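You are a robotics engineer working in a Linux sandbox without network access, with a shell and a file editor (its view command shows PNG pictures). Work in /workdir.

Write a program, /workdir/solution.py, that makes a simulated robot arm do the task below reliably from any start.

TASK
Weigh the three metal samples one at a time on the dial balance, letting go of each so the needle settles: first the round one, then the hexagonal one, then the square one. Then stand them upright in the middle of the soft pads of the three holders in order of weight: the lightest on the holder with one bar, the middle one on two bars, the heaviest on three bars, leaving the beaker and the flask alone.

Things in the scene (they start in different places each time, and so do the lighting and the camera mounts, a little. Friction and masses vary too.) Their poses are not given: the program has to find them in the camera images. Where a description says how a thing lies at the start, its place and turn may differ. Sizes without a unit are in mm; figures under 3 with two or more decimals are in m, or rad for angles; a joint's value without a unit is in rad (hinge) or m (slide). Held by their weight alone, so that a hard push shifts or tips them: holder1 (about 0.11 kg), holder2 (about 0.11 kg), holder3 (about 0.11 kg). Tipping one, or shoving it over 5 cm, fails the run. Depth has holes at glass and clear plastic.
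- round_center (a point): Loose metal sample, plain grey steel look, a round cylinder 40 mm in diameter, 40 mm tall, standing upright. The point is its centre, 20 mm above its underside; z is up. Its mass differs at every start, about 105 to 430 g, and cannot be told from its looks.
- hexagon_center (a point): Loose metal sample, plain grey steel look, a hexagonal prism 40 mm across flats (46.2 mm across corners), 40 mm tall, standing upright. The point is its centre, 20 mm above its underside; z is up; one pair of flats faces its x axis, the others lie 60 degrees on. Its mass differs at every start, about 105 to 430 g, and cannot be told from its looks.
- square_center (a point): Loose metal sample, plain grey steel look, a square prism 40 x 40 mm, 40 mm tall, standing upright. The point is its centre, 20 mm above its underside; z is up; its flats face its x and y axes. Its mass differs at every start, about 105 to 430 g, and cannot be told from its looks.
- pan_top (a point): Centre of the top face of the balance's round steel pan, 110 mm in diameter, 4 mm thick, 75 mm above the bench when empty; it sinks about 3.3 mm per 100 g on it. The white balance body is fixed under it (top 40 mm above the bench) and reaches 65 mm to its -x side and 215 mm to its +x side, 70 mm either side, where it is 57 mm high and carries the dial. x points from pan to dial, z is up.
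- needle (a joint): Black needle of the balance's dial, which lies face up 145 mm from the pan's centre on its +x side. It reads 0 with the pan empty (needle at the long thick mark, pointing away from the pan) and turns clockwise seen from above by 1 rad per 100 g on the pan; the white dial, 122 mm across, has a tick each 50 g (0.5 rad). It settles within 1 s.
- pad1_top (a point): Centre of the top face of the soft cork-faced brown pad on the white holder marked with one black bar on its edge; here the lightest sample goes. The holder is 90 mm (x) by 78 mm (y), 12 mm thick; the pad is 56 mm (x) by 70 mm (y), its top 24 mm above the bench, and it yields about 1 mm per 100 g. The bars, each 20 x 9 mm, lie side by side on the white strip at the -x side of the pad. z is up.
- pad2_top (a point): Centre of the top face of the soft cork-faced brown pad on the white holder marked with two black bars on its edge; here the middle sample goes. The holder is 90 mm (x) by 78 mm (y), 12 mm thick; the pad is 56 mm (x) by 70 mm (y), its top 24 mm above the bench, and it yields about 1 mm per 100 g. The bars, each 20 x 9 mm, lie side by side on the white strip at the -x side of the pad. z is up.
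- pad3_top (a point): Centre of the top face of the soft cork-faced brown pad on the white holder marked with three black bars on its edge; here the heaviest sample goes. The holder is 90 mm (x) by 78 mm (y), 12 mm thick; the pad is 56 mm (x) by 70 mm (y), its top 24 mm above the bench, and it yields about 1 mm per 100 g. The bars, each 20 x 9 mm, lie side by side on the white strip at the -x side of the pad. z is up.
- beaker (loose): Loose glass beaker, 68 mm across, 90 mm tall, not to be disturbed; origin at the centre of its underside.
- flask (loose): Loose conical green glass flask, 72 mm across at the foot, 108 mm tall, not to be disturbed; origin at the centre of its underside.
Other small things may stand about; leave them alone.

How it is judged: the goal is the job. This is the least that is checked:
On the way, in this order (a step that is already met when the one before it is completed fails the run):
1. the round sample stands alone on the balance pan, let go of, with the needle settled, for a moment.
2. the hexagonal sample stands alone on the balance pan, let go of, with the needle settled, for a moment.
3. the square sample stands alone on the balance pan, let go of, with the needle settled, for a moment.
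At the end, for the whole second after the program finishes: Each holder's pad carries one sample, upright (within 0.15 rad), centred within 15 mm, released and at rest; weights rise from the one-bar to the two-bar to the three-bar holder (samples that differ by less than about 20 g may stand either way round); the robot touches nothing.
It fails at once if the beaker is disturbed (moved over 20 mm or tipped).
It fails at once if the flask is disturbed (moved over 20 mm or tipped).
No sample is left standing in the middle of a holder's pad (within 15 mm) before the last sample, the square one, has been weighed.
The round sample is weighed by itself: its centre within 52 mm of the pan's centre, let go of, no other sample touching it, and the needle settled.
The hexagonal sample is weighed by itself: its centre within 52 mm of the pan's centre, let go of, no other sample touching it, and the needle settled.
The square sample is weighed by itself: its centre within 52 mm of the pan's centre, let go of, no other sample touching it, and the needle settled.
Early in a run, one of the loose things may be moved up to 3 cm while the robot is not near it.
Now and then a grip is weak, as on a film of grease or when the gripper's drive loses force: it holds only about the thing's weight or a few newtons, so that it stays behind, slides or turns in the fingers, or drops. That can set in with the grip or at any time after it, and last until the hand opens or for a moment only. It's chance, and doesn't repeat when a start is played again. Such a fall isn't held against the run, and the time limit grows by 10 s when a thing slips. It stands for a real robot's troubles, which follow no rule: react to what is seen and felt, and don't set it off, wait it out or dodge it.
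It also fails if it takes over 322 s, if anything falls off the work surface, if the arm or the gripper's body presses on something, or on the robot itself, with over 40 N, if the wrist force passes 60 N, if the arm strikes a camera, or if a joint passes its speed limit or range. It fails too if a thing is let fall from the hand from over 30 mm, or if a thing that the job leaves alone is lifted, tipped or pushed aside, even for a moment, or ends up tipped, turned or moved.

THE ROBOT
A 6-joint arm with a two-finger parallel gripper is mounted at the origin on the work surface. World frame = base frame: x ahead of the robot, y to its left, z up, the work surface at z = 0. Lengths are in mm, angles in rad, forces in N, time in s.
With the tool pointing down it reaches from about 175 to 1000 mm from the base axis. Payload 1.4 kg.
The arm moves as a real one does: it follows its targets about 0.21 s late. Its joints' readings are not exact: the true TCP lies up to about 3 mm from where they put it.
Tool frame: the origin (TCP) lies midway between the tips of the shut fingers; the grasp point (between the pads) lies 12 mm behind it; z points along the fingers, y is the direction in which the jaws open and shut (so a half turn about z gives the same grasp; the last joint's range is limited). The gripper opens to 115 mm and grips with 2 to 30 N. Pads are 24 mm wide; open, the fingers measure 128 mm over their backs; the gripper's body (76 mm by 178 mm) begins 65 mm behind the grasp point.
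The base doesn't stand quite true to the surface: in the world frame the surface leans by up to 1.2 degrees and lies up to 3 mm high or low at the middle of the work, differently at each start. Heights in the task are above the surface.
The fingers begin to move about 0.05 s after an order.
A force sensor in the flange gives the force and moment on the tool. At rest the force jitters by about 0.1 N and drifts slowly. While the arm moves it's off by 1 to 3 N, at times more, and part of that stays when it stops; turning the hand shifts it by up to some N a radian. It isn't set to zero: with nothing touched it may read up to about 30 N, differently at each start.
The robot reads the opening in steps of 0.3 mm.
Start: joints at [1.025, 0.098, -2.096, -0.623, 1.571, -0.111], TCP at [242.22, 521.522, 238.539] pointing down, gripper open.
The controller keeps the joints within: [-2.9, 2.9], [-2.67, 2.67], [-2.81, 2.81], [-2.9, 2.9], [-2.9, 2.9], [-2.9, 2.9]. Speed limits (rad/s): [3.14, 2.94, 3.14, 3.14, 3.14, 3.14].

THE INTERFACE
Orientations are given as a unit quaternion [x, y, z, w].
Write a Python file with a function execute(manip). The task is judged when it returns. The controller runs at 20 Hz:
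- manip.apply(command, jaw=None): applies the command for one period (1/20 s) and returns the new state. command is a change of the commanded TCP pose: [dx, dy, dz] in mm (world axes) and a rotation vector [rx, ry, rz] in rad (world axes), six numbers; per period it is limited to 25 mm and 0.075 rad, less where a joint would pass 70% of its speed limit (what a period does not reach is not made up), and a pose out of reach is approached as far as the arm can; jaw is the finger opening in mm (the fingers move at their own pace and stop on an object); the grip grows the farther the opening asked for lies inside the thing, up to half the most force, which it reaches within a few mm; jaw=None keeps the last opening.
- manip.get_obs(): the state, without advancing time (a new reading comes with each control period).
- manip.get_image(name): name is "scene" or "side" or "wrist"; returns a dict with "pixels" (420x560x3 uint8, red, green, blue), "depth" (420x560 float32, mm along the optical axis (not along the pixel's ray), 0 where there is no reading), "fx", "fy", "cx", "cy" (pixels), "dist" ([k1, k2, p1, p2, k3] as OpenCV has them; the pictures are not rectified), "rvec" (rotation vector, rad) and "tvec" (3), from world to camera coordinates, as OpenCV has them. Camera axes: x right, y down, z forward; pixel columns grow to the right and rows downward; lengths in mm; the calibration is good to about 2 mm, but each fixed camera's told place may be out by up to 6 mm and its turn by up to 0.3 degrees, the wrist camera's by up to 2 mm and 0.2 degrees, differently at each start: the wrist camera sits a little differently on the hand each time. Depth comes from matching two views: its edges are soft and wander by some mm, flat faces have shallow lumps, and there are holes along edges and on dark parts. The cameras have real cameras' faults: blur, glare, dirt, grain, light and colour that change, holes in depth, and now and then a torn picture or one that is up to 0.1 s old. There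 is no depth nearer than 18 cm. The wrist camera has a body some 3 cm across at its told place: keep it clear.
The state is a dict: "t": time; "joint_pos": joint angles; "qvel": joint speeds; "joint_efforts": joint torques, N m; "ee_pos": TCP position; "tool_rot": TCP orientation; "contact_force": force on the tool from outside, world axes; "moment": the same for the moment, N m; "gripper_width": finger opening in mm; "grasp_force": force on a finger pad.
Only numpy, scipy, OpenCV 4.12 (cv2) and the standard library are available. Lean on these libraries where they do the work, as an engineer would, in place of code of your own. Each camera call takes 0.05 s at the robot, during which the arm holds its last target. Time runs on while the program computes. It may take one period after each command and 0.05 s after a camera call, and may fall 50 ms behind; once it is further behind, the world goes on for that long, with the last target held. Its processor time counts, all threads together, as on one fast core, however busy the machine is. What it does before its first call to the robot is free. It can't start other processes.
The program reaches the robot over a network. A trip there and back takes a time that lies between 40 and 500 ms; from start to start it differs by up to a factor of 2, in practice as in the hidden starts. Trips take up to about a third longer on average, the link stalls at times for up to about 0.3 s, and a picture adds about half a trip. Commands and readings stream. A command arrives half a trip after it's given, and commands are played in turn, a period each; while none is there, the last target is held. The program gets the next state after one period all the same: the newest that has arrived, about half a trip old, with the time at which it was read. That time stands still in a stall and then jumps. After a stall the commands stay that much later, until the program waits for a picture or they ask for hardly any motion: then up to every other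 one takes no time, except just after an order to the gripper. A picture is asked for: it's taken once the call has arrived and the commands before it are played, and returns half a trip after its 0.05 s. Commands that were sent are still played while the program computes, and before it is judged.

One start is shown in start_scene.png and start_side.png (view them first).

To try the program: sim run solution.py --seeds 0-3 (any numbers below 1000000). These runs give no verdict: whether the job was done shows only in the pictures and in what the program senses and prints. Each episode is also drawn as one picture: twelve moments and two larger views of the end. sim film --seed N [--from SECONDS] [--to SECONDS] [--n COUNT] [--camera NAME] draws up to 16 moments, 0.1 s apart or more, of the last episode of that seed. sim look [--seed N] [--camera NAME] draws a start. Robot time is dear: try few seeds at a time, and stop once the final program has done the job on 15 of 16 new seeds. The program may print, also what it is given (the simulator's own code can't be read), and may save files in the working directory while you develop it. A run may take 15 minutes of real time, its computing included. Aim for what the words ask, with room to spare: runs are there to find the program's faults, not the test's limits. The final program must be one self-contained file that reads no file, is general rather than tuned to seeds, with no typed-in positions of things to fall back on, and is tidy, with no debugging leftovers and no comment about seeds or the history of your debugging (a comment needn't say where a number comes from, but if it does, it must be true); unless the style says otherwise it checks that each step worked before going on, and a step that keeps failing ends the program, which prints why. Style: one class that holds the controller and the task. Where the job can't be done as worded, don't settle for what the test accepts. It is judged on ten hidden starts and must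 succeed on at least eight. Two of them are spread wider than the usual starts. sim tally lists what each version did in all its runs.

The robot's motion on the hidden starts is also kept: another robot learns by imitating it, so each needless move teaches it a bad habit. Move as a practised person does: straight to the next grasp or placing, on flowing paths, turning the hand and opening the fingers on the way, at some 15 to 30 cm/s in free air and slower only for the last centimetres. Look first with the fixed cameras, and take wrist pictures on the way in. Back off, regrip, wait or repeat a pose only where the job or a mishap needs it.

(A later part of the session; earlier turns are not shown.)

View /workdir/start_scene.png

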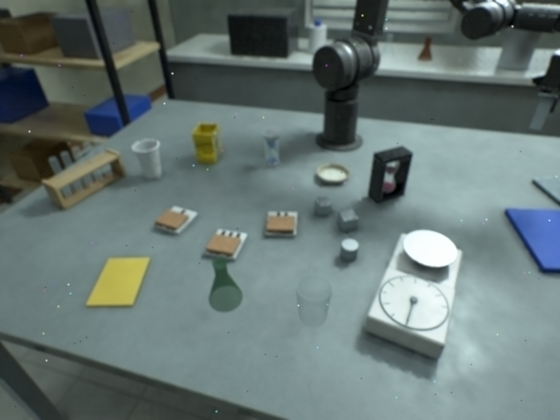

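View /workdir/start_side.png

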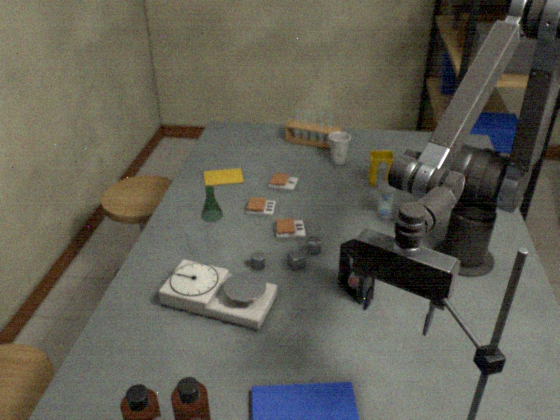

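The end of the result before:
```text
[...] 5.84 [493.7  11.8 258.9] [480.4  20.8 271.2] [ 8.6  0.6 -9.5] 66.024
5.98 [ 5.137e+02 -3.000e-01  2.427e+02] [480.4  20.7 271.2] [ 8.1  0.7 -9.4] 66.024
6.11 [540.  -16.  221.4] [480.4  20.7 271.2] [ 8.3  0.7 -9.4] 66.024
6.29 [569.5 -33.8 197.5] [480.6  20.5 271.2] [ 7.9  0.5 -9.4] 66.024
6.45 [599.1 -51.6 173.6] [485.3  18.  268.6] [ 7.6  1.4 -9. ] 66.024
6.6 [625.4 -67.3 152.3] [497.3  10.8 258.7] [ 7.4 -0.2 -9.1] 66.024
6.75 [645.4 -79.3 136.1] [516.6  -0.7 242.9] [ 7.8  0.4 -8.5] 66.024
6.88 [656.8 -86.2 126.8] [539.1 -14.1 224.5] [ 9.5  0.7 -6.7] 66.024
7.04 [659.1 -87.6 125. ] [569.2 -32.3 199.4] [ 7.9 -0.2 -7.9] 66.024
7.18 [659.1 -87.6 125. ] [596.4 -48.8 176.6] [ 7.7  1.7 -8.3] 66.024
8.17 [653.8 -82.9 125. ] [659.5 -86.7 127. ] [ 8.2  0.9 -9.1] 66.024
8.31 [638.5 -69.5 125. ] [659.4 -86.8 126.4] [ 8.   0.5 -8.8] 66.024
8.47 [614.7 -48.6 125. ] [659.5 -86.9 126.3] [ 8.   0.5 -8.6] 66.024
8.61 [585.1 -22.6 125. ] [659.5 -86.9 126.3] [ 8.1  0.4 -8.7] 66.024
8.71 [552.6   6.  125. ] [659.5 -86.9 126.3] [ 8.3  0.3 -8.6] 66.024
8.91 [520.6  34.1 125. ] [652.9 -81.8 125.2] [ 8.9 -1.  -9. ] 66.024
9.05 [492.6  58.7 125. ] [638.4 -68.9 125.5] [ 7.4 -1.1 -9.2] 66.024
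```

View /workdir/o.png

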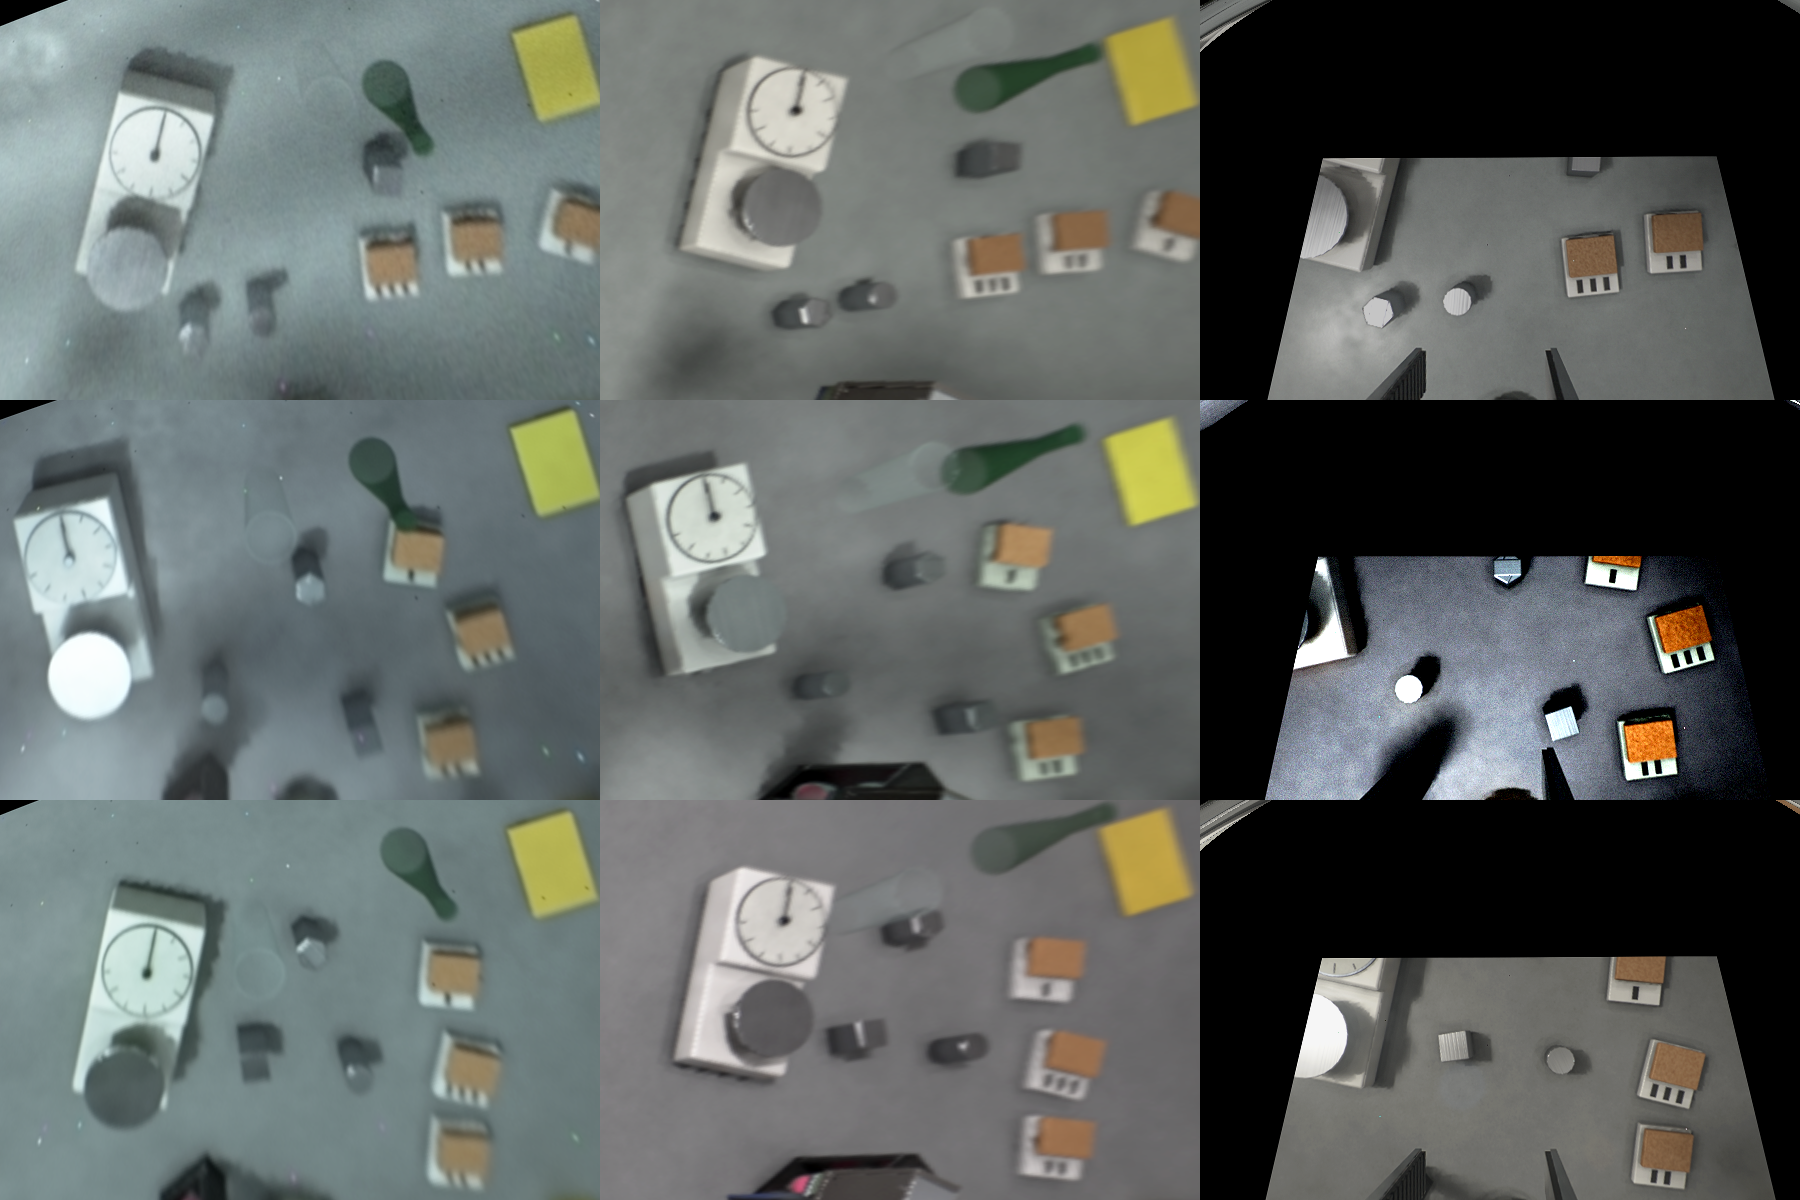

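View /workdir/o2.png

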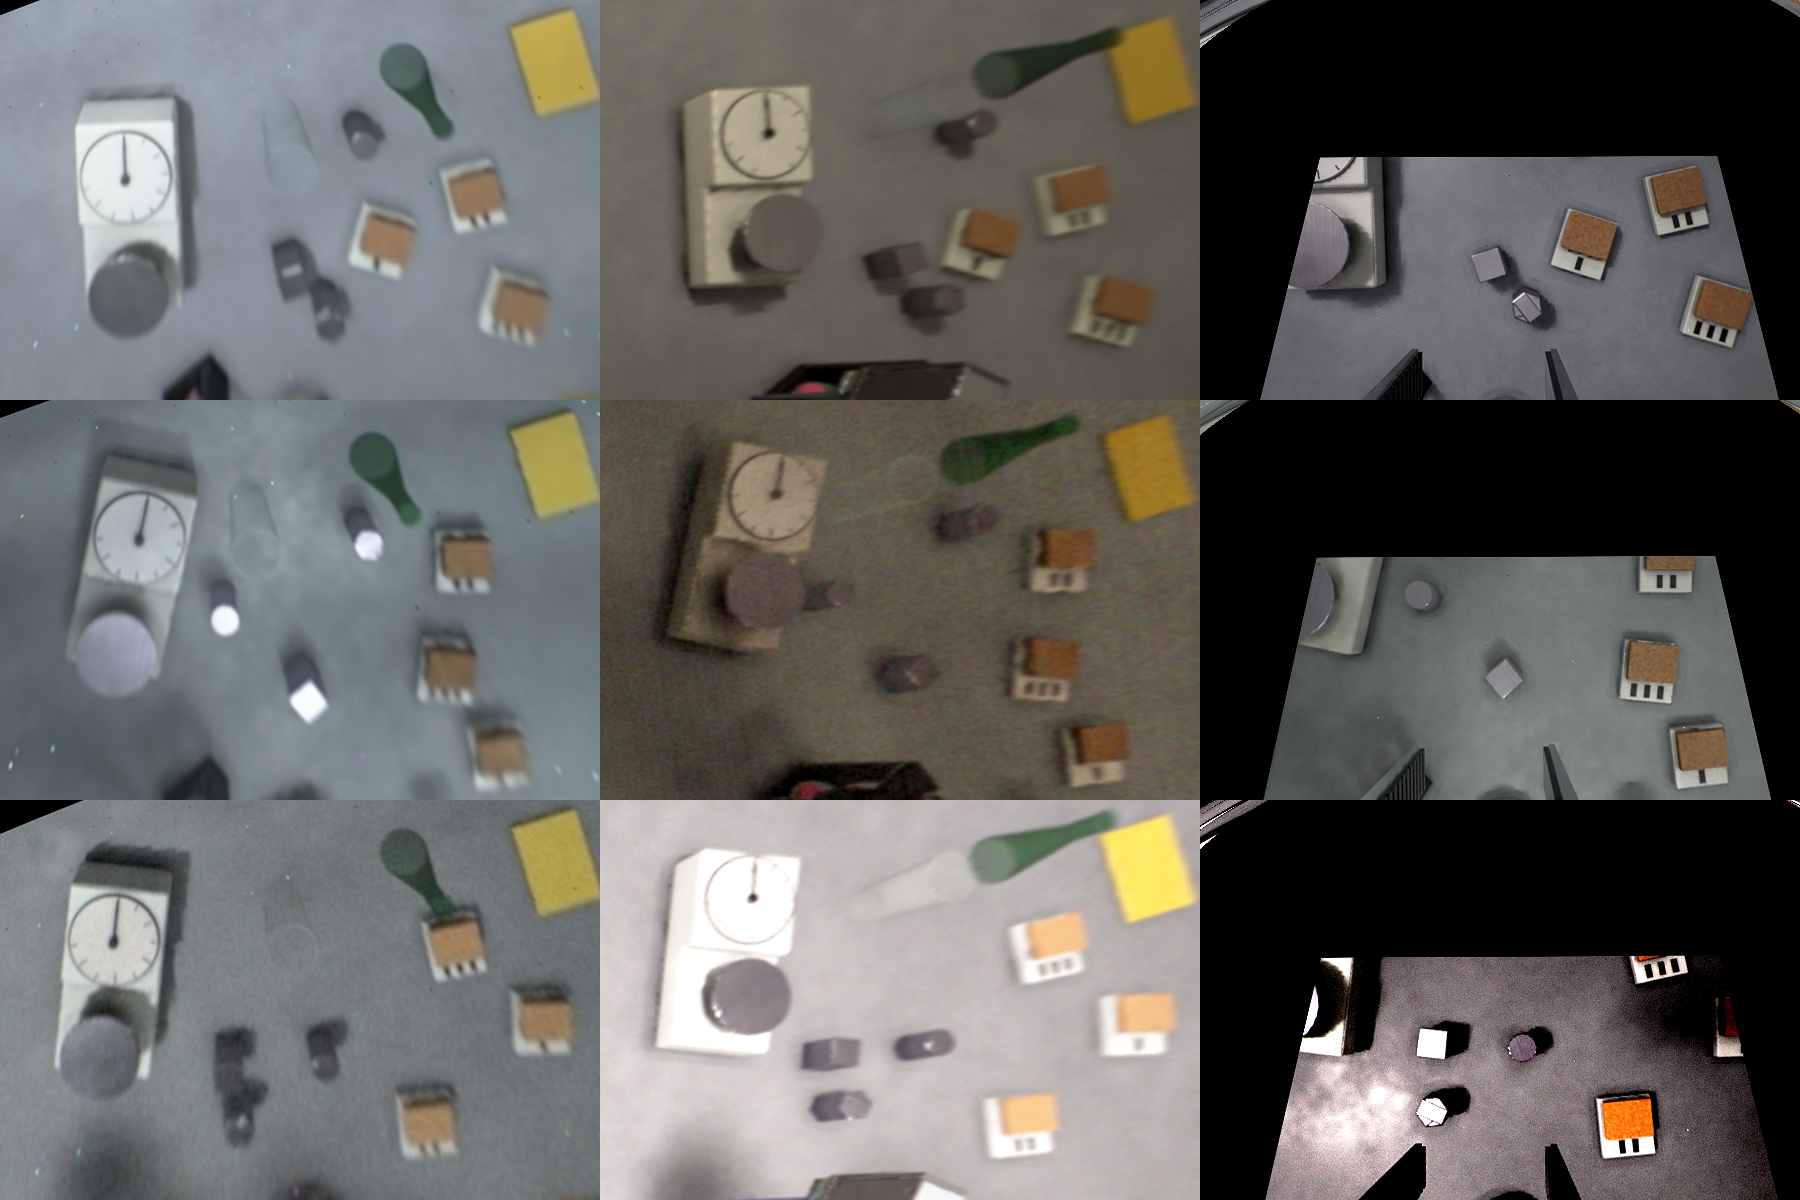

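```bash
cd /workdir; cat > solution.py <<'E'
"""Weigh three metal samples on a dial balance and rank them on three holders.

Lengths are in mm, angles in rad. A "place" is (x, y, height above the bench).
"""
from itertools import permutations
from types import SimpleNamespace

import cv2
import numpy as np
from scipy import ndimage
from scipy.interpolate import BPoly
from scipy.optimize import least_squares, linear_sum_assignment, linprog
from scipy.spatial import cKDTree
from scipy.spatial.transform import Rotation

# The things. Shapes are listed in weighing order, with their number of flats.
SHAPES = {"round": 0, "hexagonal": 6, "square": 4}
SAMPLE_SIZE = 40.0
HALF = SAMPLE_SIZE / 2
PAN_HEIGHT, PAN_RADIUS, PAN_SINK_PER_G = 75.0, 55.0, 0.033
DIAL_HEIGHT, DIAL_RADIUS, DIAL_DISTANCE, GRAMS_PER_RAD = 59.0, 62.0, 145.0, 100.0
PAD_HEIGHT, PAD_HALF, PAD_SINK_PER_G = 24.0, (28.0, 35.0), 0.01
BAR_WIDTH, BAR_PITCH = 9.0, 18.0
GLASS_PROFILES = (  # (height, radius) along the beaker and the flask
    ((5, 34), (30, 34), (60, 34), (90, 34)),
    ((5, 36), (30, 29), (60, 18), (85, 14), (108, 14)),
)

# The robot.
PERIOD = 0.05
LAG_PERIODS = 5
SPEED, LANDING_SPEED, ACCELERATION, TURN_SPEED = 270.0, 35.0, 650.0, 1.1
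REACH = (200.0, 960.0)
MAX_TWIST = 2.0  # the hand's turn away from the arm's own direction
JAW_OPEN, JAW_GRIP = 70.0, 32.0
TIP_DEPTH = 7.0  # finger tips beyond the centre of a held sample
LOOK_RISE = 72.0  # above a grasp, where the wrist camera still has depth
CLEARANCE = 22.0
ATTEMPTS = 5
UP = np.array([0.0, 0.0, 1.0])


class WeighAndRank:
    """Controller and task. A step that keeps failing raises RuntimeError."""

    def __init__(self, manip):
        self.manip = manip
        self.state = manip.get_obs()
        self.position = np.array(self.state["ee_pos"], float)  # as commanded
        self.rotation = Rotation.from_quat(self.state["tool_rot"])
        self.jaw = float(self.state["gripper_width"])
        self.rays = {}
        self.bench = None  # z = a x + b y + c
        self.samples, self.holders = [], []
        self.balance = None
        self.clutter = None  # places on the things that stay where they are
        self.held = None

    # ------------------------------------------------------------ pictures

    def look(self, camera):
        """Take a picture and work out the place that each pixel shows."""
        if camera == "wrist":
            self.hold(LAG_PERIODS)
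        image = self.manip.get_image(camera)
        self.state = self.manip.get_obs()
        view = SimpleNamespace(
            camera=camera,
            colour=image["pixels"].astype(np.float32),
            matrix=np.array([[image["fx"], 0, image["cx"]], [0, image["fy"], image["cy"]], [0, 0, 1]]),
            dist=np.asarray(image["dist"], float),
            turn=Rotation.from_rotvec(image["rvec"]).as_matrix(),
            shift=np.asarray(image["tvec"], float),
        )
        view.grey = view.colour.mean(axis=2)
        depth = np.where(image["depth"] > 0, image["depth"], np.nan)
        if camera not in self.rays:
            pixels = np.indices(depth.shape, np.float32)[::-1].reshape(2, -1).T
            rays = cv2.undistortPoints(pixels[:, None].copy(), view.matrix, view.dist)
            self.rays[camera] = cv2.convertPointsToHomogeneous(rays).reshape(*depth.shape, 3)
        points = (self.rays[camera] * depth[..., None] - view.shift) @ view.turn
        view.plane = self.fit_bench(points[::4, ::4].reshape(-1, 3))
        points[..., 2] -= points[..., :2] @ view.plane[:2] + view.plane[2]
        view.height = points[..., 2].astype(np.float32)
        jump = cv2.morphologyEx(image["depth"], cv2.MORPH_GRADIENT, np.ones((3, 3), np.uint8))
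        view.places = points[(jump < 25) & (view.height > 9)]
        return view

    def fit_bench(self, points):
        """The bench plane as one picture shows it."""
        reach = np.hypot(points[:, 0], points[:, 1])
        points = points[(points[:, 0] > 0) & (reach < REACH[1]) & (np.abs(points[:, 2]) < 35)]
        plane = np.zeros(3) if self.bench is None else self.bench
        design = np.c_[points[:, :2], np.ones(len(points))]
        for band in (35, 15, 8, 5, 4, 3) if self.bench is None else (15, 8, 5, 4, 3):
            near = np.abs(design @ plane - points[:, 2]) < band
            if near.sum() > 300:
                plane = np.linalg.lstsq(design[near], points[near, 2], rcond=None)[0]
        return plane

    @staticmethod
    def from_above(view, layer, centre, height, span, step):
        """Resample a picture layer on a level square; axis 0 is x and axis 1 is y."""
        count = int(round(span / step))
        x, y = np.asarray(centre[:2]) - count * step
        a, b, c = view.plane
        cell_to_world = [[0, step, x], [step, 0, y], [b * step, a * step, a * x + b * y + c + height]]
        cell_to_camera = view.turn @ cell_to_world + np.outer(view.shift, UP)
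        maps = cv2.initUndistortRectifyMap(view.matrix, view.dist, np.linalg.inv(cell_to_camera),
                                           np.eye(3), (2 * count + 1,) * 2, cv2.CV_32FC1)
        return ndimage.map_coordinates(layer, maps[::-1], order=0 if layer is view.height else 1, cval=np.nan)

    @staticmethod
    def grid(span, step):
        """The (x, y) offsets of the cells of such a square."""
        count = int(round(span / step))
        return np.moveaxis(np.mgrid[-count:count + 1, -count:count + 1], 0, -1) * float(step)

    @staticmethod
    def pick_cells(patch, offsets, step):
        """Interpolate such a square at (x, y) offsets from its middle."""
        return ndimage.map_coordinates(patch, np.moveaxis(offsets, -1, 0) / step + len(patch) // 2, order=1)

    @staticmethod
    def heading(angle):
        return np.stack([np.cos(angle), np.sin(angle)], axis=-1)

    @classmethod
    def axes(cls, angle):
        """Rows: the x and y axes of a frame turned by the angle."""
        return cls.heading(np.array([angle, angle + np.pi / 2]))

    @classmethod
    def ring_mean(cls, patch, inner, outer, step):
        """The mean over a ring around each cell."""
        radius = np.linalg.norm(cls.grid(outer, step), axis=-1)
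        ring = ((radius >= inner) & (radius <= outer)).astype(np.float32)
        return cv2.filter2D(patch.astype(np.float32), -1, ring / ring.sum())

    # ---------------------------------------------------------- perception

    def find_tops(self, view, height, inner, outer, drop):
        """Level faces that fill one radius and end before another, as (score, xy), best first."""
        step, span = 4, 720
        centre = np.array([np.mean(REACH), 0.0])
        level = self.from_above(view, view.height, centre, height, span, step)
        seen = self.ring_mean(np.isfinite(level), 0, inner, step)
        score = self.ring_mean(np.abs(level - height) < drop, 0, inner, step) / np.maximum(seen, 0.5)
        score -= 1.5 * self.ring_mean(level > height - drop, outer, outer + 8, step)
        score = cv2.GaussianBlur(score, (0, 0), 1.0)
        peaks = (score > 0.4) & (score == ndimage.maximum_filter(score, 2 * outer // step - 1))
        tops = []
        for value, xy in sorted(zip(score[peaks], centre + self.grid(span, step)[peaks]), key=lambda t: -t[0]):
            apart = all(np.linalg.norm(xy - other) > outer for _, other in tops)
            if apart and xy[0] > 0 and REACH[0] < np.linalg.norm(xy) < REACH[1]:
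                tops.append((value, xy))
        return tops

    def fit_outline(self, view, xy, height):
        """Fit each shape's outline to a top face, on depth and colour edges: {shape: (score, xy, yaw)}."""
        step, span = 0.75, 45
        cells = self.grid(span, step)
        level = self.from_above(view, view.height, xy, height, span, step)
        nearest = ndimage.distance_transform_edt(np.isnan(level), return_distances=False, return_indices=True)
        face = np.abs(level[tuple(nearest)] - height) < 7
        middle = np.zeros(2)
        for _ in range(4):
            inside = face & (np.linalg.norm(cells - middle, axis=-1) < 28)
            middle = cells[inside].mean(axis=0) if inside.any() else middle
        solid = ndimage.gaussian_filter(face.astype(float), 1.0)
        shade = np.log(np.nan_to_num(self.from_above(view, view.grey, xy, height, span, step)) + 4)
        slope = np.array([ndimage.gaussian_filter(shade, 1.1, order=order) for order in ((1, 0), (0, 1))])
        steepness = np.hypot(*slope)
        slope /= ndimage.maximum_filter(steepness, 7) + 2 * np.median(steepness) + 1e-4
        centres = middle + self.grid(3, step).reshape(-1, 2)
        fits = {}
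        for shape, flats in SHAPES.items():
            yaws = np.arange(0, 2 * np.pi / flats, 0.04) if flats else np.zeros(1)
            around = (np.arange(48) + 0.5) * 2 * np.pi / 48
            facing = np.round(around * flats / (2 * np.pi)) * 2 * np.pi / flats if flats else around
            normal = self.heading(yaws[:, None] + facing)
            outline = self.heading(yaws[:, None] + around) * (HALF / np.cos(around - facing))[:, None]
            rim = centres[:, None, None] + outline
            along_x, along_y = (self.pick_cells(part, rim, step) for part in slope)
            edge = (np.abs(along_x * normal[..., 0] + along_y * normal[..., 1])
                    - np.abs(along_x * normal[..., 1] - along_y * normal[..., 0]))
            fall = self.pick_cells(solid, rim - 1.5 * normal, step) - self.pick_cells(solid, rim + 1.5 * normal, step)
            score = (edge + fall).mean(axis=-1) / 2
            i, j = np.unravel_index(score.argmax(), score.shape)
            fits[shape] = (score[i, j], xy + centres[i], yaws[j])
        return fits

    def fit_pad(self, view, xy):
        """Measure a brown pad near xy and its bars; None unless all of it is in sight."""
        step, span = 1.0, 85
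        cells = self.grid(span, step)
        red = view.colour[..., 0] - (view.colour[..., 1] + view.colour[..., 2]) / 2
        red = self.from_above(view, red, xy, PAD_HEIGHT, span, step)
        radius = np.linalg.norm(cells, axis=-1)
        if np.isnan(red[radius < 36]).any():
            return None
        ground = np.nanmedian(red[radius > 55])
        red = ndimage.gaussian_filter(np.nan_to_num(red - ground), 1.5)
        cork = np.percentile(red[radius < 30], 65)
        parts, count = ndimage.label(red > cork / 2)
        if cork < 2 or not count:
            return None
        pad = ndimage.binary_fill_holes(parts == 1 + np.bincount(parts[radius < 30], minlength=2)[1:].argmax())
        middle = cells[pad].mean(axis=0)
        yaws = np.arange(0, np.pi, 0.03)
        spread = cells[pad][::3] - middle
        spill = [np.maximum(np.abs(spread @ self.axes(yaw).T) - PAD_HALF + 4, 0).sum() for yaw in yaws]
        yaw = yaws[np.argmin(spill)]
        model = (np.abs((cells - middle) @ self.axes(yaw).T) < PAD_HALF).all(axis=-1)
        match = (model & pad).sum() / (model | pad).sum()
        if match < (0.88 if view.camera == "wrist" else 0.72) or np.isnan(
                self.from_above(view, view.grey, xy, PAD_HEIGHT, span, step)[model]).any():
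            return None
        yaw, bars = self.read_bars(view, xy + middle, yaw)
        return SimpleNamespace(xy=xy + middle, yaw=yaw, bars=bars, match=match)

    def read_bars(self, view, xy, yaw):
        """The holder's yaw, and how well its strip matches one, two and three bars."""
        grey = self.from_above(view, view.grey, xy, 12, 70, 1.0)
        level = self.from_above(view, view.height, xy, 12, 70, 1.0)
        across = np.arange(-33.0, 34.0)
        strip = np.stack(np.meshgrid(np.arange(-52.0, -44.0), across, indexing="ij"), axis=-1)
        plate = np.where(np.isnan(level), 0.5, np.abs(level - 12) < 6)
        yaw = max((yaw, yaw - np.pi), key=lambda a: self.pick_cells(plate, strip @ self.axes(a), 1.0).mean())
        profile = self.pick_cells(grey, strip @ self.axes(yaw), 1.0).mean(axis=0).astype(np.float32)
        scores = np.zeros(3)
        if np.isfinite(profile).all():
            for count in (1, 2, 3):
                middles = (np.arange(count) - (count - 1) / 2) * BAR_PITCH
                white = np.abs(across[3:-3, None] - middles).min(axis=1) > BAR_WIDTH / 2
                pattern = ndimage.gaussian_filter1d(white.astype(np.float32), 2.5)
                scores[count - 1] = cv2.matchTemplate(profile[None], pattern[None], cv2.TM_CCOEFF_NORMED).max()
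        return yaw, np.maximum(scores, 0) ** 2

    def find_pads(self, view):
        pads = (self.fit_pad(view, xy) for _, xy in self.find_tops(view, PAD_HEIGHT, 24, 52, 7)[:8])
        return [pad for pad in pads if pad]

    def dark_lines(self, view, xy, span, step):
        """How much darker than its surroundings each cell at the dial's height is, from 0 to 1."""
        grey = np.nan_to_num(self.from_above(view, view.grey, xy, DIAL_HEIGHT, span, step))
        grey = ndimage.gaussian_filter(grey, 1.2 / step)
        return 1 - (grey + 1) / (ndimage.grey_closing(grey, int(16 / step) | 1) + 1)

    def find_balance(self, view):
        """The centres of the pan and the dial, or None."""
        step, span = 2, 230
        cells = self.grid(span, step)
        radius = np.linalg.norm(cells, axis=-1)
        for _, xy in self.find_tops(view, PAN_HEIGHT, 48, 66, 9):
            pan = np.abs(self.from_above(view, view.height, xy, PAN_HEIGHT, span, step) - PAN_HEIGHT) < 9
            level = self.from_above(view, view.height, xy, DIAL_HEIGHT, span, step)
            possible = self.ring_mean(np.abs(level - DIAL_HEIGHT) < 10, 0, 50, step) > 0.5
            possible &= np.abs(radius - DIAL_DISTANCE) < 15
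            dark = np.minimum(self.dark_lines(view, xy, span, step), 0.2)
            rim = possible * self.ring_mean(dark, DIAL_RADIUS - 2, DIAL_RADIUS + 2, step)
            if rim.max() > 0.02:
                return np.array([xy + cells[pan & (radius < 66)].mean(axis=0), xy + cells.reshape(-1, 2)[rim.argmax()]])
        return None

    def needle_angle(self, view, dial):
        """The needle's direction in the world, or None if it isn't plain to see."""
        dark = self.dark_lines(view, dial, 70, 1.0)
        angles = np.arange(0, 2 * np.pi, 0.01)
        along, aside = self.heading(angles), self.heading(angles + np.pi / 2)
        lines = (along[:, None, None] * np.arange(10.0, 47.0, 2.0)[:, None]
                 + aside[:, None, None] * np.arange(-5.0, 5.1, 0.5)[:, None, None])
        score = np.sqrt(np.maximum(self.pick_cells(dark, lines, 1.0), 0)).mean(axis=-1).max(axis=-1) ** 2
        best = angles[score.argmax()]
        rival = score[np.cos(angles - best) < np.cos(0.7)].max()
        self.dbg = (score.max(), rival)
        return best if score.max() > max(0.04, 1.6 * rival) else None

    def find_glass(self, views):
        """Places on the beaker and the flask, found by the holes they leave in depth."""
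        step, span = 5, 600
        centre = np.array([np.mean(REACH), 0.0])
        cells = centre + self.grid(span, step)
        free = np.linalg.norm(cells, axis=-1) > REACH[0]
        holes = [ndimage.binary_opening(np.isnan(view.height), iterations=2).astype(np.float32) for view in views]
        places = []
        for profile in GLASS_PROFILES:
            score = np.prod([sum(
                self.ring_mean(np.nan_to_num(self.from_above(view, hole, centre, height, span, step)), 0, radius, step)
                for height, radius in profile) + 0.5 for view, hole in zip(views, holes)], axis=0)
            xy = cells.reshape(-1, 2)[(score * free).argmax()]
            self.dbg = getattr(self,'dbg',())+(xy, (score*free).max())
            free &= np.linalg.norm(cells - xy, axis=-1) > 65
            places += [[*(xy + (radius + 4) * way), height]
                       for height, radius in profile for way in self.heading(np.arange(0, 2 * np.pi, 0.3))]
        return np.array(places)
E
cat > t1.py <<'E'
import pickle,time,numpy as np
from solution import *
np.set_printoptions(precision=2,suppress=True,linewidth=200)
class M:
    def __init__(s,D): s.D=D;s.i=0
    def get_obs(s): return s.D['obs'][0]
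    def get_image(s,n):
        if n!='wrist': return s.D[n]
        s.i+=1;return s.D[n][s.i-1]
WeighAndRank.hold=lambda s,n:None
for sd in range(6):
    print('=====',sd)
    w=WeighAndRank(M(pickle.load(open(f'data/s{sd}.pkl','rb'))));V=[]
    for n in['scene','side']+['wrist']*4:
        t=time.process_time();v=w.look(n);V.append(v)
        T=w.find_tops(v,40,15,38,9)
        print(n,[(round(float(a),2),b) for a,b in T] if n!='wrist' else '')
        for p in w.find_pads(v): print('    pad',p.xy,round(p.yaw,2),p.bars,round(p.match,2))
        if n!='wrist':
            b=w.find_balance(v);d=b[1]-b[0];print('    bal',b.ravel(),np.array([np.hypot(*d),np.arctan2(d[1],d[0])%6.283,w.needle_angle(v,b[1])]),np.array(w.dbg))
        else:
            for a,xy in T:
                f=w.fit_outline(v,xy,40);k=max(f,key=lambda k:f[k][0]);print('    S %.2f'%a,np.array([x[0] for x in f.values()]),k,f[k][1],round(f[k][2],2))
    w.dbg=();w.find_glass(V[:2]);print(w.dbg,time.process_time()-t)
E
OMP_NUM_THREADS=1 python3 t1.py
```

```text
===== 0
scene [(0.99, array([660., -88.])), (0.99, array([436., 188.])), (0.98, array([456.,  88.])), (0.58, array([ 404., -512.])), (0.49, array([ 400., -636.])), (0.48, array([ 264., -392.])), (0.41, array([ 600., -696.]))]
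    pad [ 518.8  -101.03] 0.09 [0.15 0.   0.76] 0.87
    pad [ 554.08 -226.04] 0.06 [0.08 0.87 0.1 ] 0.86
    pad [ 577.44 -380.43] -0.29 [0.63 0.24 0.05] 0.85
    bal [572.27 277.47 714.   242.  ] [146.1    6.04   6.05] [0.3  0.02]
side [(0.99, array([648., -80.])), (0.97, array([452.,  96.])), (0.97, array([428., 196.])), (0.57, array([ 604., -700.])), (0.48, array([ 384., -504.])), (0.4, array([ 268., -404.]))]
    pad [ 575.1  -376.07] -0.26 [0.65 0.24 0.02] 0.85
    pad [ 551.63 -221.38] 0.09 [0.22 0.38 0.09] 0.87
    pad [516.01 -95.94] 0.12 [0.   0.39 0.18] 0.88
    bal [570.51 280.45 712.   246.  ] [145.62   6.04   6.07] [0.33 0.05]
wrist 
    pad [ 551.39 -228.19] 0.06 [0.1  0.88 0.16] 0.96
    pad [ 517.06 -103.34] 0.09 [0.14 0.   0.71] 0.98
    S 0.98 [0.5  0.53 0.32] hexagonal [441.19 197.82] 0.8
    S 0.96 [0.15 0.21 0.4 ] square [658.35 -90.89] 1.56
    S 0.96 [0.63 0.41 0.31] round [455.88  88.12] 0.0
    S 0.71 [0.13 0.16 0.24] square [782.98 468.78] 0.64
    S 0.71 [0.05 0.08 0.11] square [ 223.88 -387.03] 0.24
    S 0.46 [0.08 0.17 0.19] square [624.7  664.27] 0.84
wrist 
    pad [ 554.66 -227.81] 0.06 [0.02 0.84 0.07] 0.95
    pad [ 520.29 -103.65] 0.09 [0.13 0.   0.7 ] 0.94
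    S 0.99 [0.35 0.35 0.63] square [660.21 -91.44] 1.48
wrist 
    S 0.98 [0.46 0.48 0.33] hexagonal [441.69 197.96] 0.76
    S 0.96 [0.56 0.38 0.27] round [457.84  87.64] 0.0
    S 0.75 [0.09 0.12 0.16] square [581.78 220.13] 1.36
    S 0.75 [0.08 0.09 0.14] square [526.72 233.65] 1.4
    S 0.47 [0.09 0.12 0.17] square [665.67 353.72] 0.6
    S 0.46 [0.11 0.15 0.2 ] square [621.66 406.69] 0.76
wrist 
    S 0.98 [0.5  0.58 0.33] hexagonal [442.38 198.94] 0.8
    S 0.96 [0.54 0.38 0.27] round [455.91  88.99] 0.0
    S 0.78 [0.16 0.18 0.21] square [525.57 236.07] 1.32
    S 0.50 [0.02 0.04 0.09] square [537.92 354.32] 0.28
(array([810.,  10.]), np.float32(18.279129), array([ 770., -100.]), np.float32(29.881615)) 0.31038089199999996
===== 1
scene [(0.98, array([652.,  24.])), (0.98, array([484., 156.])), (0.97, array([440., -56.])), (0.59, array([ 412., -508.])), (0.55, array([296., 224.])), (0.54, array([348., 160.])), (0.45, array([ 276., -376.])), (0.42, array([ 612., -680.])), (0.42, array([ 412., -628.]))]
    pad [ 566.51 -234.91] 0.27 [0.14 0.   0.79] 0.87
    pad [ 402.86 -188.8 ] 0.21 [0.21 0.73 0.21] 0.85
    pad [ 686.39 -141.19] -0.08 [0.97 0.09 0.15] 0.91
    bal [572.76 324.93 712.   358.  ] [143.12   0.23   0.21] [0.35 0.01]
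side [(0.97, array([472., 164.])), (0.94, array([640.,  24.])), (0.93, array([424., -44.])), (0.66, array([ 588., -720.])), (0.5, array([ 388., -508.])), (0.42, array([508., 376.]))]
    pad [ 392.91 -182.94] 0.12 [0.19 0.38 0.1 ] 0.88
    pad [ 678.17 -135.9 ] -0.11 [0.88 0.23 0.05] 0.88
    pad [ 556.61 -229.83] 0.27 [0.06 0.38 0.13] 0.87
    bal [564.38 329.78 704.   362.  ] [143.29   0.23   0.24] [0.33 0.04]
wrist 
    pad [ 393.31 -189.06] 0.12 [0.05 0.88 0.06] 0.97
    pad [ 556.54 -236.71] 0.27 [0.13 0.06 0.69] 0.95
    S 0.98 [0.26 0.26 0.25] hexagonal [645.    18.62] 0.72
    S 0.98 [0.34 0.34 0.57] square [425.98 -57.91] 0.32
    S 0.97 [0.55 0.39 0.28] round [474.95 155.17] 0.0
    S 0.76 [0.06 0.09 0.15] square [636.35 285.61] 0.16
    S 0.60 [0.08 0.09 0.15] square [526.49 297.53] 0.24
    S 0.50 [0.17 0.22 0.3 ] square [731.4  554.77] 0.68
    S 0.43 [0.03 0.08 0.07] hexagonal [654.89 660.49] 0.84
    S 0.43 [0.06 0.1  0.12] square [ 233.14 -384.09] 0.2
wrist 
    pad [ 394.29 -189.12] 0.12 [0.04 0.89 0.05] 0.97
    S 0.98 [0.38 0.35 0.7 ] square [426.48 -58.3 ] 0.28
    S 0.78 [0.07 0.06 0.08] square [338.15 162.59] 0.56
    S 0.62 [0.21 0.21 0.2 ] hexagonal [467.03 138.34] 0.8
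wrist 
    pad [ 680.66 -140.82] -0.14 [0.93 0.15 0.15] 0.96
    S 0.97 [0.52 0.6  0.35] hexagonal [645.31  19.77] 0.56
    S 0.81 [0.08 0.11 0.1 ] hexagonal [474.93 130.97] 0.68
wrist 
    S 1.00 [0.22 0.24 0.38] square [425.93 -56.42] 0.32
    S 0.97 [0.59 0.39 0.26] round [466.54 138.5 ] 0.0
    S 0.63 [0.11 0.17 0.25] square [ 319.75 -400.97] 0.36
    S 0.63 [0.07 0.1  0.12] square [615.69 285.62] 0.6
    S 0.60 [0.11 0.17 0.27] square [711.69 414.56] 0.52
    S 0.50 [0.11 0.13 0.17] square [340.46 157.38] 1.56
    S 0.47 [0.1  0.15 0.18] square [537.42 266.91] 0.24
(array([765.,  85.]), np.float32(18.175488), array([800., -80.]), np.float32(28.896585)) 0.43625042800000013
===== 2
scene [(0.99, array([540., 104.])), (0.98, array([700.,  20.])), (0.97, array([520., -44.])), (0.63, array([348., 168.])), (0.62, array([ 408., -504.])), (0.52, array([292., 228.])), (0.46, array([ 268., -384.]))]
    pad [ 387.52 -207.23] -0.11 [0.09 0.7  0.05] 0.84
    pad [ 652.51 -193.08] -0.08 [0.97 0.18 0.13] 0.9
    pad [ 510.71 -220.77] -0.26 [0.16 0.28 0.61] 0.87
    bal [551.6  283.45 692.   254.  ] [143.46   6.08   6.09] [0.37 0.03]
side [(0.97, array([540., 112.])), (0.95, array([520., -36.])), (0.91, array([700.,  36.])), (0.52, array([ 404., -492.])), (0.45, array([ 616., -688.]))]
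    pad [ 517.41 -213.57] -0.23 [0.08 0.48 0.27] 0.88
    pad [ 393.16 -199.28] -0.11 [0.23 0.29 0.13] 0.87
    pad [ 659.38 -184.62] -0.08 [0.59 0.25 0.03] 0.87
    bal [559.23 289.52 698.   262.  ] [141.48   6.09   6.11] [0.3  0.05]
wrist 
    pad [ 380.11 -212.82] -0.11 [0.07 0.88 0.09] 0.96
    pad [ 503.32 -227.94] -0.23 [0.14 0.   0.74] 0.95
    S 0.98 [0.35 0.35 0.57] square [533.49  93.64] 0.12
    S 0.94 [0.5  0.33 0.25] round [514.43 -56.06] 0.0
    S 0.78 [0.17 0.17 0.22] square [ 246.39 -383.24] 0.0
    S 0.68 [0.14 0.2  0.31] square [754.75 510.81] 0.64
    S 0.44 [0.02 0.07 0.06] hexagonal [572.08 713.83] 0.92
    S 0.40 [0.11 0.2  0.26] square [498.92 233.87] 1.36
wrist 
    pad [ 505.65 -226.97] -0.23 [0.14 0.04 0.75] 0.95
    S 0.99 [0.36 0.35 0.59] square [534.97  93.14] 0.12
    S 0.95 [0.52 0.33 0.24] round [514.85 -54.9 ] 0.0
wrist 
    pad [ 657.81 -171.25] -0.11 [0.94 0.28 0.16] 0.96
    S 0.99 [0.25 0.27 0.28] square [546.74  95.67] 0.04
    S 0.98 [0.51 0.6  0.33] hexagonal [695.81  13.21] 0.76
    S 0.80 [0.11 0.13 0.16] square [592.91 215.97] 1.48
    S 0.69 [0.14 0.15 0.22] square [399.95 560.41] 1.44
    S 0.46 [0.05 0.12 0.15] square [719.72 173.42] 1.32
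wrist 
    S 0.98 [0.34 0.31 0.57] square [534.71  95.65] 0.12
    S 0.98 [0.57 0.41 0.3 ] round [514.64 -52.81] 0.0
    S 0.57 [0.1  0.15 0.22] square [665.07 468.19] 0.84
    S 0.55 [0.16 0.18 0.3 ] square [ 290.38 -601.05] 0.32
(array([725., 105.]), np.float32(17.154747), array([ 825., -125.]), np.float32(29.114481)) 0.2787666099999999
===== 3
scene [(0.99, array([512.,  48.])), (0.97, array([712., -52.])), (0.96, array([452.,  -4.])), (0.55, array([ 408., -512.])), (0.51, array([344., 160.])), (0.48, array([296., 224.])), (0.45, array([ 272., -396.]))]
    pad [553.81 -95.45] -0.32 [0.83 0.33 0.1 ] 0.88
    pad [ 620.94 -225.78] 0.24 [0.03 0.93 0.02] 0.87
    pad [ 454.74 -291.2 ] -0.32 [0.09 0.36 0.15] 0.81
    bal [536.74 277.03 682.   282.  ] [145.34   0.03   0.  ] [0.32 0.02]
side [(0.99, array([504.,  56.])), (0.98, array([448.,   4.])), (0.97, array([704., -48.])), (0.61, array([ 600., -692.])), (0.56, array([ 384., -504.])), (0.4, array([488., 340.]))]
    pad [547.66 -89.88] -0.29 [0.64 0.27 0.03] 0.9
    pad [ 613.03 -219.73] 0.24 [0.22 0.33 0.08] 0.87
    pad [ 447.43 -285.12] -0.29 [0.01 0.35 0.05] 0.86
    bal [532.73 280.47 678.   286.  ] [145.37   0.04   0.07] [0.3  0.05]
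wrist 
    pad [ 446.65 -294.33] -0.29 [0.12 0.14 0.65] 0.93
    pad [ 612.91 -229.85] 0.24 [0.05 0.87 0.08] 0.96
    pad [547.33 -99.86] -0.29 [0.96 0.03 0.18] 0.98
    S 0.99 [0.4  0.38 0.71] square [507.32  43.49] 0.32
    S 0.98 [0.48 0.59 0.38] hexagonal [447.68  -8.51] 0.68
    S 0.76 [0.12 0.12 0.13] square [ 256.98 -384.91] 0.08
    S 0.63 [0.17 0.18 0.31] square [739.38 537.6 ] 0.64
    S 0.41 [0.1  0.14 0.22] square [497.89 220.67] 0.0
wrist 
    pad [ 617.46 -228.11] 0.24 [0.01 0.89 0.01] 0.91
    S 0.96 [0.56 0.37 0.28] round [687.33 -58.35] 0.0
wrist 
    pad [547.79 -99.65] -0.29 [0.95 0.02 0.17] 0.98
    S 0.99 [0.35 0.35 0.62] square [508.28  43.38] 0.32
    S 0.97 [0.48 0.63 0.35] hexagonal [448.54  -8.58] 0.68
    S 0.44 [0.14 0.13 0.23] square [350.3  141.24] 0.8
wrist 
    pad [548.57 -98.27] -0.32 [0.96 0.2  0.18] 0.96
    S 0.99 [0.35 0.35 0.69] square [508.72  44.15] 0.32
    S 0.84 [0.03 0.06 0.08] square [510.09 220.93] 0.04
    S 0.77 [0.07 0.12 0.17] square [353.65 156.73] 0.04
    S 0.75 [0.04 0.06 0.1 ] square [586.81 224.71] 0.04
    S 0.56 [0.12 0.17 0.12] hexagonal [451.09  -9.75] 0.6
    S 0.52 [0.04 0.09 0.09] hexagonal [ 88.29 715.79] 0.36
    S 0.47 [0.13 0.18 0.27] square [431.06 552.92] 1.12
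(array([720.,  60.]), np.float32(18.19852), array([ 790., -130.]), np.float32(29.568583)) 0.4056396059999994
===== 4
scene [(0.99, array([492.,  28.])), (0.98, array([716., -60.])), (0.98, array([608., 144.])), (0.58, array([292., 220.])), (0.56, array([ 408., -512.])), (0.44, array([ 608., -684.])), (0.41, array([344., 160.]))]
    pad [ 388.14 -261.12] 0.0 [0.55 0.51 0.06] 0.81
    pad [ 674.74 -211.47] 0.0 [0.2  0.89 0.08] 0.88
    pad [ 511.98 -187.47] -0.08 [0.24 0.17 0.83] 0.85
    bal [596.29 295.2  738.   266.  ] [144.68   6.08   6.07] [0.36 0.02]
side [(0.99, array([488.,  40.])), (0.98, array([708., -52.])), (0.98, array([600., 156.])), (0.63, array([ 396., -508.])), (0.53, array([ 608., -704.])), (0.4, array([560., 368.]))]
    pad [ 384.41 -256.69] 0.15 [0.81 0.21 0.04] 0.92
    pad [ 510.06 -182.73] -0.08 [0.13 0.35 0.63] 0.92
    pad [ 673.41 -205.65] 0.0 [0.19 0.63 0.08] 0.92
    bal [597.32 303.58 736.   274.  ] [141.8    6.07   6.08] [0.29 0.06]
wrist 
    pad [ 508.09 -192.2 ] -0.11 [0.15 0.01 0.69] 0.97
    pad [ 381.53 -264.7 ] 0.12 [0.98 0.16 0.17] 0.96
    S 0.98 [0.39 0.37 0.71] square [488.07  23.21] 0.72
    S 0.96 [0.65 0.44 0.32] round [604.82 141.15] 0.0
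    S 0.65 [0.11 0.15 0.24] square [804.78 462.82] 0.56
    S 0.55 [0.15 0.13 0.16] square [650.64 645.24] 0.92
    S 0.52 [0.06 0.11 0.14] square [650.48 227.6 ] 1.32
    S 0.41 [0.09 0.14 0.2 ] square [547.2  250.46] 1.36
wrist 
    pad [ 674.01 -215.04] 0.0 [0.02 0.87 0.02] 0.97
    S 0.98 [0.47 0.59 0.35] hexagonal [712.51 -64.16] 1.04
    S 0.86 [0.1  0.11 0.09] hexagonal [604.86 164.8 ] 0.8
    S 0.51 [0.03 0.04 0.05] square [  62.95 -709.48] 0.64
    S 0.41 [0.02 0.07 0.07] hexagonal [ 354.38 -713.5 ] 0.6
    S 0.41 [0.14 0.15 0.21] square [422.9  491.07] 1.52
wrist 
    S 0.98 [0.33 0.36 0.62] square [488.93  23.96] 0.72
    S 0.98 [0.51 0.41 0.31] round [596.86 157.26] 0.0
wrist 
    S 0.96 [0.6  0.41 0.29] round [598.13 159.77] 0.0
    S 0.96 [0.14 0.15 0.13] hexagonal [497.13  28.29] 0.32
    S 0.80 [0.19 0.2  0.2 ] square [714.02 -64.04] 0.24
    S 0.68 [0.07 0.13 0.19] square [ 428.85 -504.76] 0.32
    S 0.68 [0.09 0.16 0.2 ] square [731.93 530.86] 0.84
    S 0.66 [0.1  0.12 0.17] square [  12.71 -459.93] 1.48
(array([745., 110.]), np.float32(17.748196), array([815., -80.]), np.float32(29.593145)) 0.3459676510000005
===== 5
scene [(0.99, array([524., 136.])), (0.98, array([444., 124.])), (0.97, array([536.,   0.])), (0.57, array([ 412., -516.])), (0.49, array([ 612., -696.])), (0.46, array([ 272., -396.])), (0.44, array([ 412., -632.]))]
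    pad [ 431.97 -156.46] 0.15 [0.04 0.87 0.04] 0.87
    pad [ 696.37 -197.2 ] 0.21 [0.17 0.   0.78] 0.89
    pad [ 582.95 -329.22] 0.03 [0.94 0.27 0.13] 0.86
    bal [588.21 312.78 734.   298.  ] [146.53   6.18   6.18] [0.43 0.04]
side [(0.98, array([516., 152.])), (0.97, array([436., 136.])), (0.89, array([528.,  16.])), (0.66, array([ 608., -696.])), (0.5, array([ 388., -496.]))]
    pad [ 691.76 -185.46] 0.21 [0.04 0.48 0.12] 0.84
    pad [ 577.77 -317.42] 0.03 [0.46 0.26 0.02] 0.84
    pad [ 427.94 -144.5 ] 0.12 [0.31 0.51 0.25] 0.85
    bal [586.98 320.52 730.   306.  ] [143.75   6.18   6.22] [0.17 0.01]
wrist 
    pad [ 425.54 -156.58] 0.09 [0.05 0.88 0.08] 0.96
    S 0.99 [0.35 0.35 0.66] square [536.94 122.6 ] 1.48
    S 0.98 [0.49 0.55 0.34] hexagonal [441.85 122.39] 0.08
    S 0.94 [0.42 0.28 0.2 ] round [529.28  -2.67] 0.0
    S 0.76 [0.04 0.07 0.1 ] square [650.44 253.16] 1.2
    S 0.69 [0.2  0.23 0.24] square [ 259.24 -386.6 ] 0.24
    S 0.66 [0.04 0.1  0.2 ] square [543.77 270.49] 1.44
    S 0.57 [0.16 0.17 0.26] square [633.91 631.37] 0.88
    S 0.56 [0.1  0.14 0.19] square [774.27 476.01] 0.6
wrist 
    pad [ 426.31 -155.58] 0.12 [0.06 0.15 0.14] 0.97
    S 0.99 [0.34 0.35 0.67] square [538.54 123.59] 1.48
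    S 0.96 [0.53 0.36 0.24] round [533.09  -2.11] 0.0
    S 0.57 [0.04 0.06 0.06] square [446.3  131.32] 0.44
    S 0.45 [0.02 0.05 0.04] hexagonal [ 155.31 -716.73] 0.8
    S 0.40 [0.15 0.16 0.28] square [209.81 608.67] 1.32
wrist 
    S 0.98 [0.38 0.36 0.6 ] square [537.14 123.71] 1.44
    S 0.97 [0.48 0.6  0.37] hexagonal [441.55 123.43] 0.08
    S 0.97 [0.05 0.07 0.12] square [549.72 264.01] 0.0
    S 0.97 [0.6 0.4 0.3] round [530.63  -0.29] 0.0
    S 0.51 [0.1  0.13 0.2 ] square [610.66 440.46] 0.76
    S 0.48 [0.1  0.13 0.19] square [   6.79 -646.7 ] 0.2
    S 0.45 [0.04 0.08 0.05] hexagonal [195.54 711.48] 0.28
    S 0.43 [0.1  0.13 0.19] square [ 105.54 -624.66] 0.24
wrist 
    S 0.99 [0.32 0.31 0.56] square [537.62 124.16] 1.44
    S 0.98 [0.42 0.59 0.36] hexagonal [441.58 124.23] 0.12
    S 0.97 [0.54 0.41 0.29] round [531.82   0.55] 0.0
    S 0.69 [0.05 0.06 0.08] square [648.   257.13] 1.04
    S 0.63 [0.06 0.09 0.11] square [  14.47 -634.65] 0.16
    S 0.56 [0.1  0.13 0.17] square [722.23 411.41] 0.64
    S 0.55 [0.11 0.17 0.3 ] square [543.93 271.79] 1.44
    S 0.52 [0.06 0.14 0.12] hexagonal [546.91 592.01] 1.0
    S 0.43 [-0.03  0.01  0.03] square [855.51  68.94] 0.68
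(array([750.,  55.]), np.float32(18.049349), array([ 815., -130.]), np.float32(28.523172)) 0.4564756489999997
```

```bash
cd /workdir; cat > t2.py <<'E'
exec(open('t1.py').read().split('for sd in')[0])
w=WeighAndRank(M(pickle.load(open('data/s3.pkl','rb'))));v=w.look('wrist')
for p in w.find_pads(v):
    g=w.from_above(v,v.grey,p.xy,12,80,1.)
    ys=np.arange(-36.,37);pr=w.pick_cells(g,np.c_[ys*0-46,ys]@w.axes(p.yaw),1.)
    d=pr<pr.max()/2;print(ys[1:][np.diff(d)]-.5)
    xs=np.arange(-70.,40);pr=w.pick_cells(g,np.c_[xs,xs*0]@w.axes(p.yaw),1.);print(pr[:50].round())
for sd in range(6):
    w=WeighAndRank(M(pickle.load(open(f'data/s{sd}.pkl','rb'))));v=w.look('scene');w.dbg=();w.find_glass([v]);print(w.dbg)
    for i in range(4):
        v=w.look('wrist')
        for a,xy in w.find_tops(v,40,15,38,9):
            f=max(w.fit_outline(v,xy,40).values(),key=lambda f:f[0])
            if f[0]>.4:
                P=v.places[np.linalg.norm(v.places[:,:2]-f[1],axis=1)<16.5];print('  ',len(P),np.percentile(P[:,2],[2,8,50,92]))
E
python3 t2.py
```

```text
[-28.5 -19.5  -8.5   0.5  11.5  20.5]
[52. 51. 51. 52. 51. 50. 48. 44. 38. 35. 37. 48. 66. 81. 89. 82. 68. 50. 40. 36. 36. 36. 35. 35. 33. 32. 34. 34. 33. 33. 32. 30. 30. 31. 32. 34. 43. 53. 57. 55. 50. 43. 40. 42. 43. 42. 42. 43. 43.
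 44.]
[-17.5  -7.5   3.5  11.5]
[51. 52. 50. 45. 38. 31. 25. 20. 18. 16. 21. 41. 66. 83. 90. 91. 90. 91. 91. 90. 89. 90. 90. 90. 90. 89. 87. 86. 85. 84. 84. 83. 82. 75. 61. 50. 44. 40. 37. 34. 31. 29. 31. 38. 43. 47. 49. 49. 48.
 47.]
[-4.5  3.5]
[59. 59. 58. 57. 56. 55. 52. 48. 44. 39. 36. 44. 65. 85. 96. 91. 71. 36. 15. 12. 13. 14. 16. 15. 14. 13. 12. 12. 13. 12. 12. 12. 11. 10. 10. 20. 42. 63. 70. 62. 48. 33. 28. 37. 46. 50. 50. 50. 48.
 47.]
(array([805.,  10.]), np.float32(4.2594805), array([ 770., -100.]), np.float32(5.4696083))
   607 [38.15 38.84 39.82 40.9 ]
   464 [38.07 38.6  39.86 41.04]
   631 [38.26 38.63 39.71 40.79]
   1594 [38.66 39.08 39.94 40.83]
   1437 [38.6  39.09 39.91 40.81]
   1532 [38.52 38.9  39.83 40.72]
   1655 [38.44 38.87 39.86 40.74]
   1655 [38.47 38.87 39.83 40.78]
(array([765.,  85.]), np.float32(4.2212605), array([805., -80.]), np.float32(5.475466))
   479 [38.53 38.93 39.95 41.03]
   589 [38.17 38.79 39.91 41.05]
   1291 [38.6  39.07 39.98 40.88]
   1321 [38.54 38.96 39.83 40.75]
   1380 [38.46 38.97 39.89 40.78]
(array([715., 105.]), np.float32(4.2283764), array([ 820., -130.]), np.float32(5.4444056))
   676 [38.   38.54 39.72 40.88]
   707 [38.04 38.63 39.6  40.76]
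   1594 [38.36 38.79 39.78 40.68]
   1517 [38.38 38.8  39.69 40.62]
   1529 [38.36 38.76 39.68 40.67]
   1525 [38.47 38.84 39.78 40.66]
   1339 [38.3  38.72 39.65 40.54]
(array([720.,  60.]), np.float32(4.270993), array([ 790., -130.]), np.float32(5.473292))
   678 [38.19 38.77 39.99 41.03]
   562 [38.07 38.68 39.69 40.81]
   1399 [38.67 39.07 39.88 40.78]
   1741 [38.62 39.08 40.02 40.98]
   1446 [38.64 38.98 39.94 40.84]
   1502 [38.7  39.13 40.04 41.  ]
(array([740., 110.]), np.float32(4.218632), array([815., -80.]), np.float32(5.4419966))
   681 [38.43 39.03 40.08 41.25]
   812 [38.11 38.71 39.84 40.98]
   1493 [38.65 39.07 39.97 40.9 ]
   1476 [38.72 39.17 40.06 40.99]
   2171 [37.61 38.87 39.95 40.99]
   1514 [38.61 38.99 39.93 40.89]
(array([745.,  55.]), np.float32(4.272105), array([ 815., -130.]), np.float32(5.482542))
   716 [38.28 38.87 40.06 41.14]
   547 [38.31 38.8  39.9  41.  ]
   439 [38.43 38.85 40.01 41.03]
   1520 [38.74 39.15 40.09 41.  ]
   848 [38.58 39.   39.9  40.82]
   1286 [38.61 39.07 40.07 41.06]
   1064 [38.66 39.08 39.99 40.85]
   1453 [38.45 38.93 39.89 40.87]
   1515 [38.64 39.06 40.01 40.95]
   912 [38.56 38.99 39.91 40.79]
   1057 [38.49 38.87 39.92 40.84]
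```

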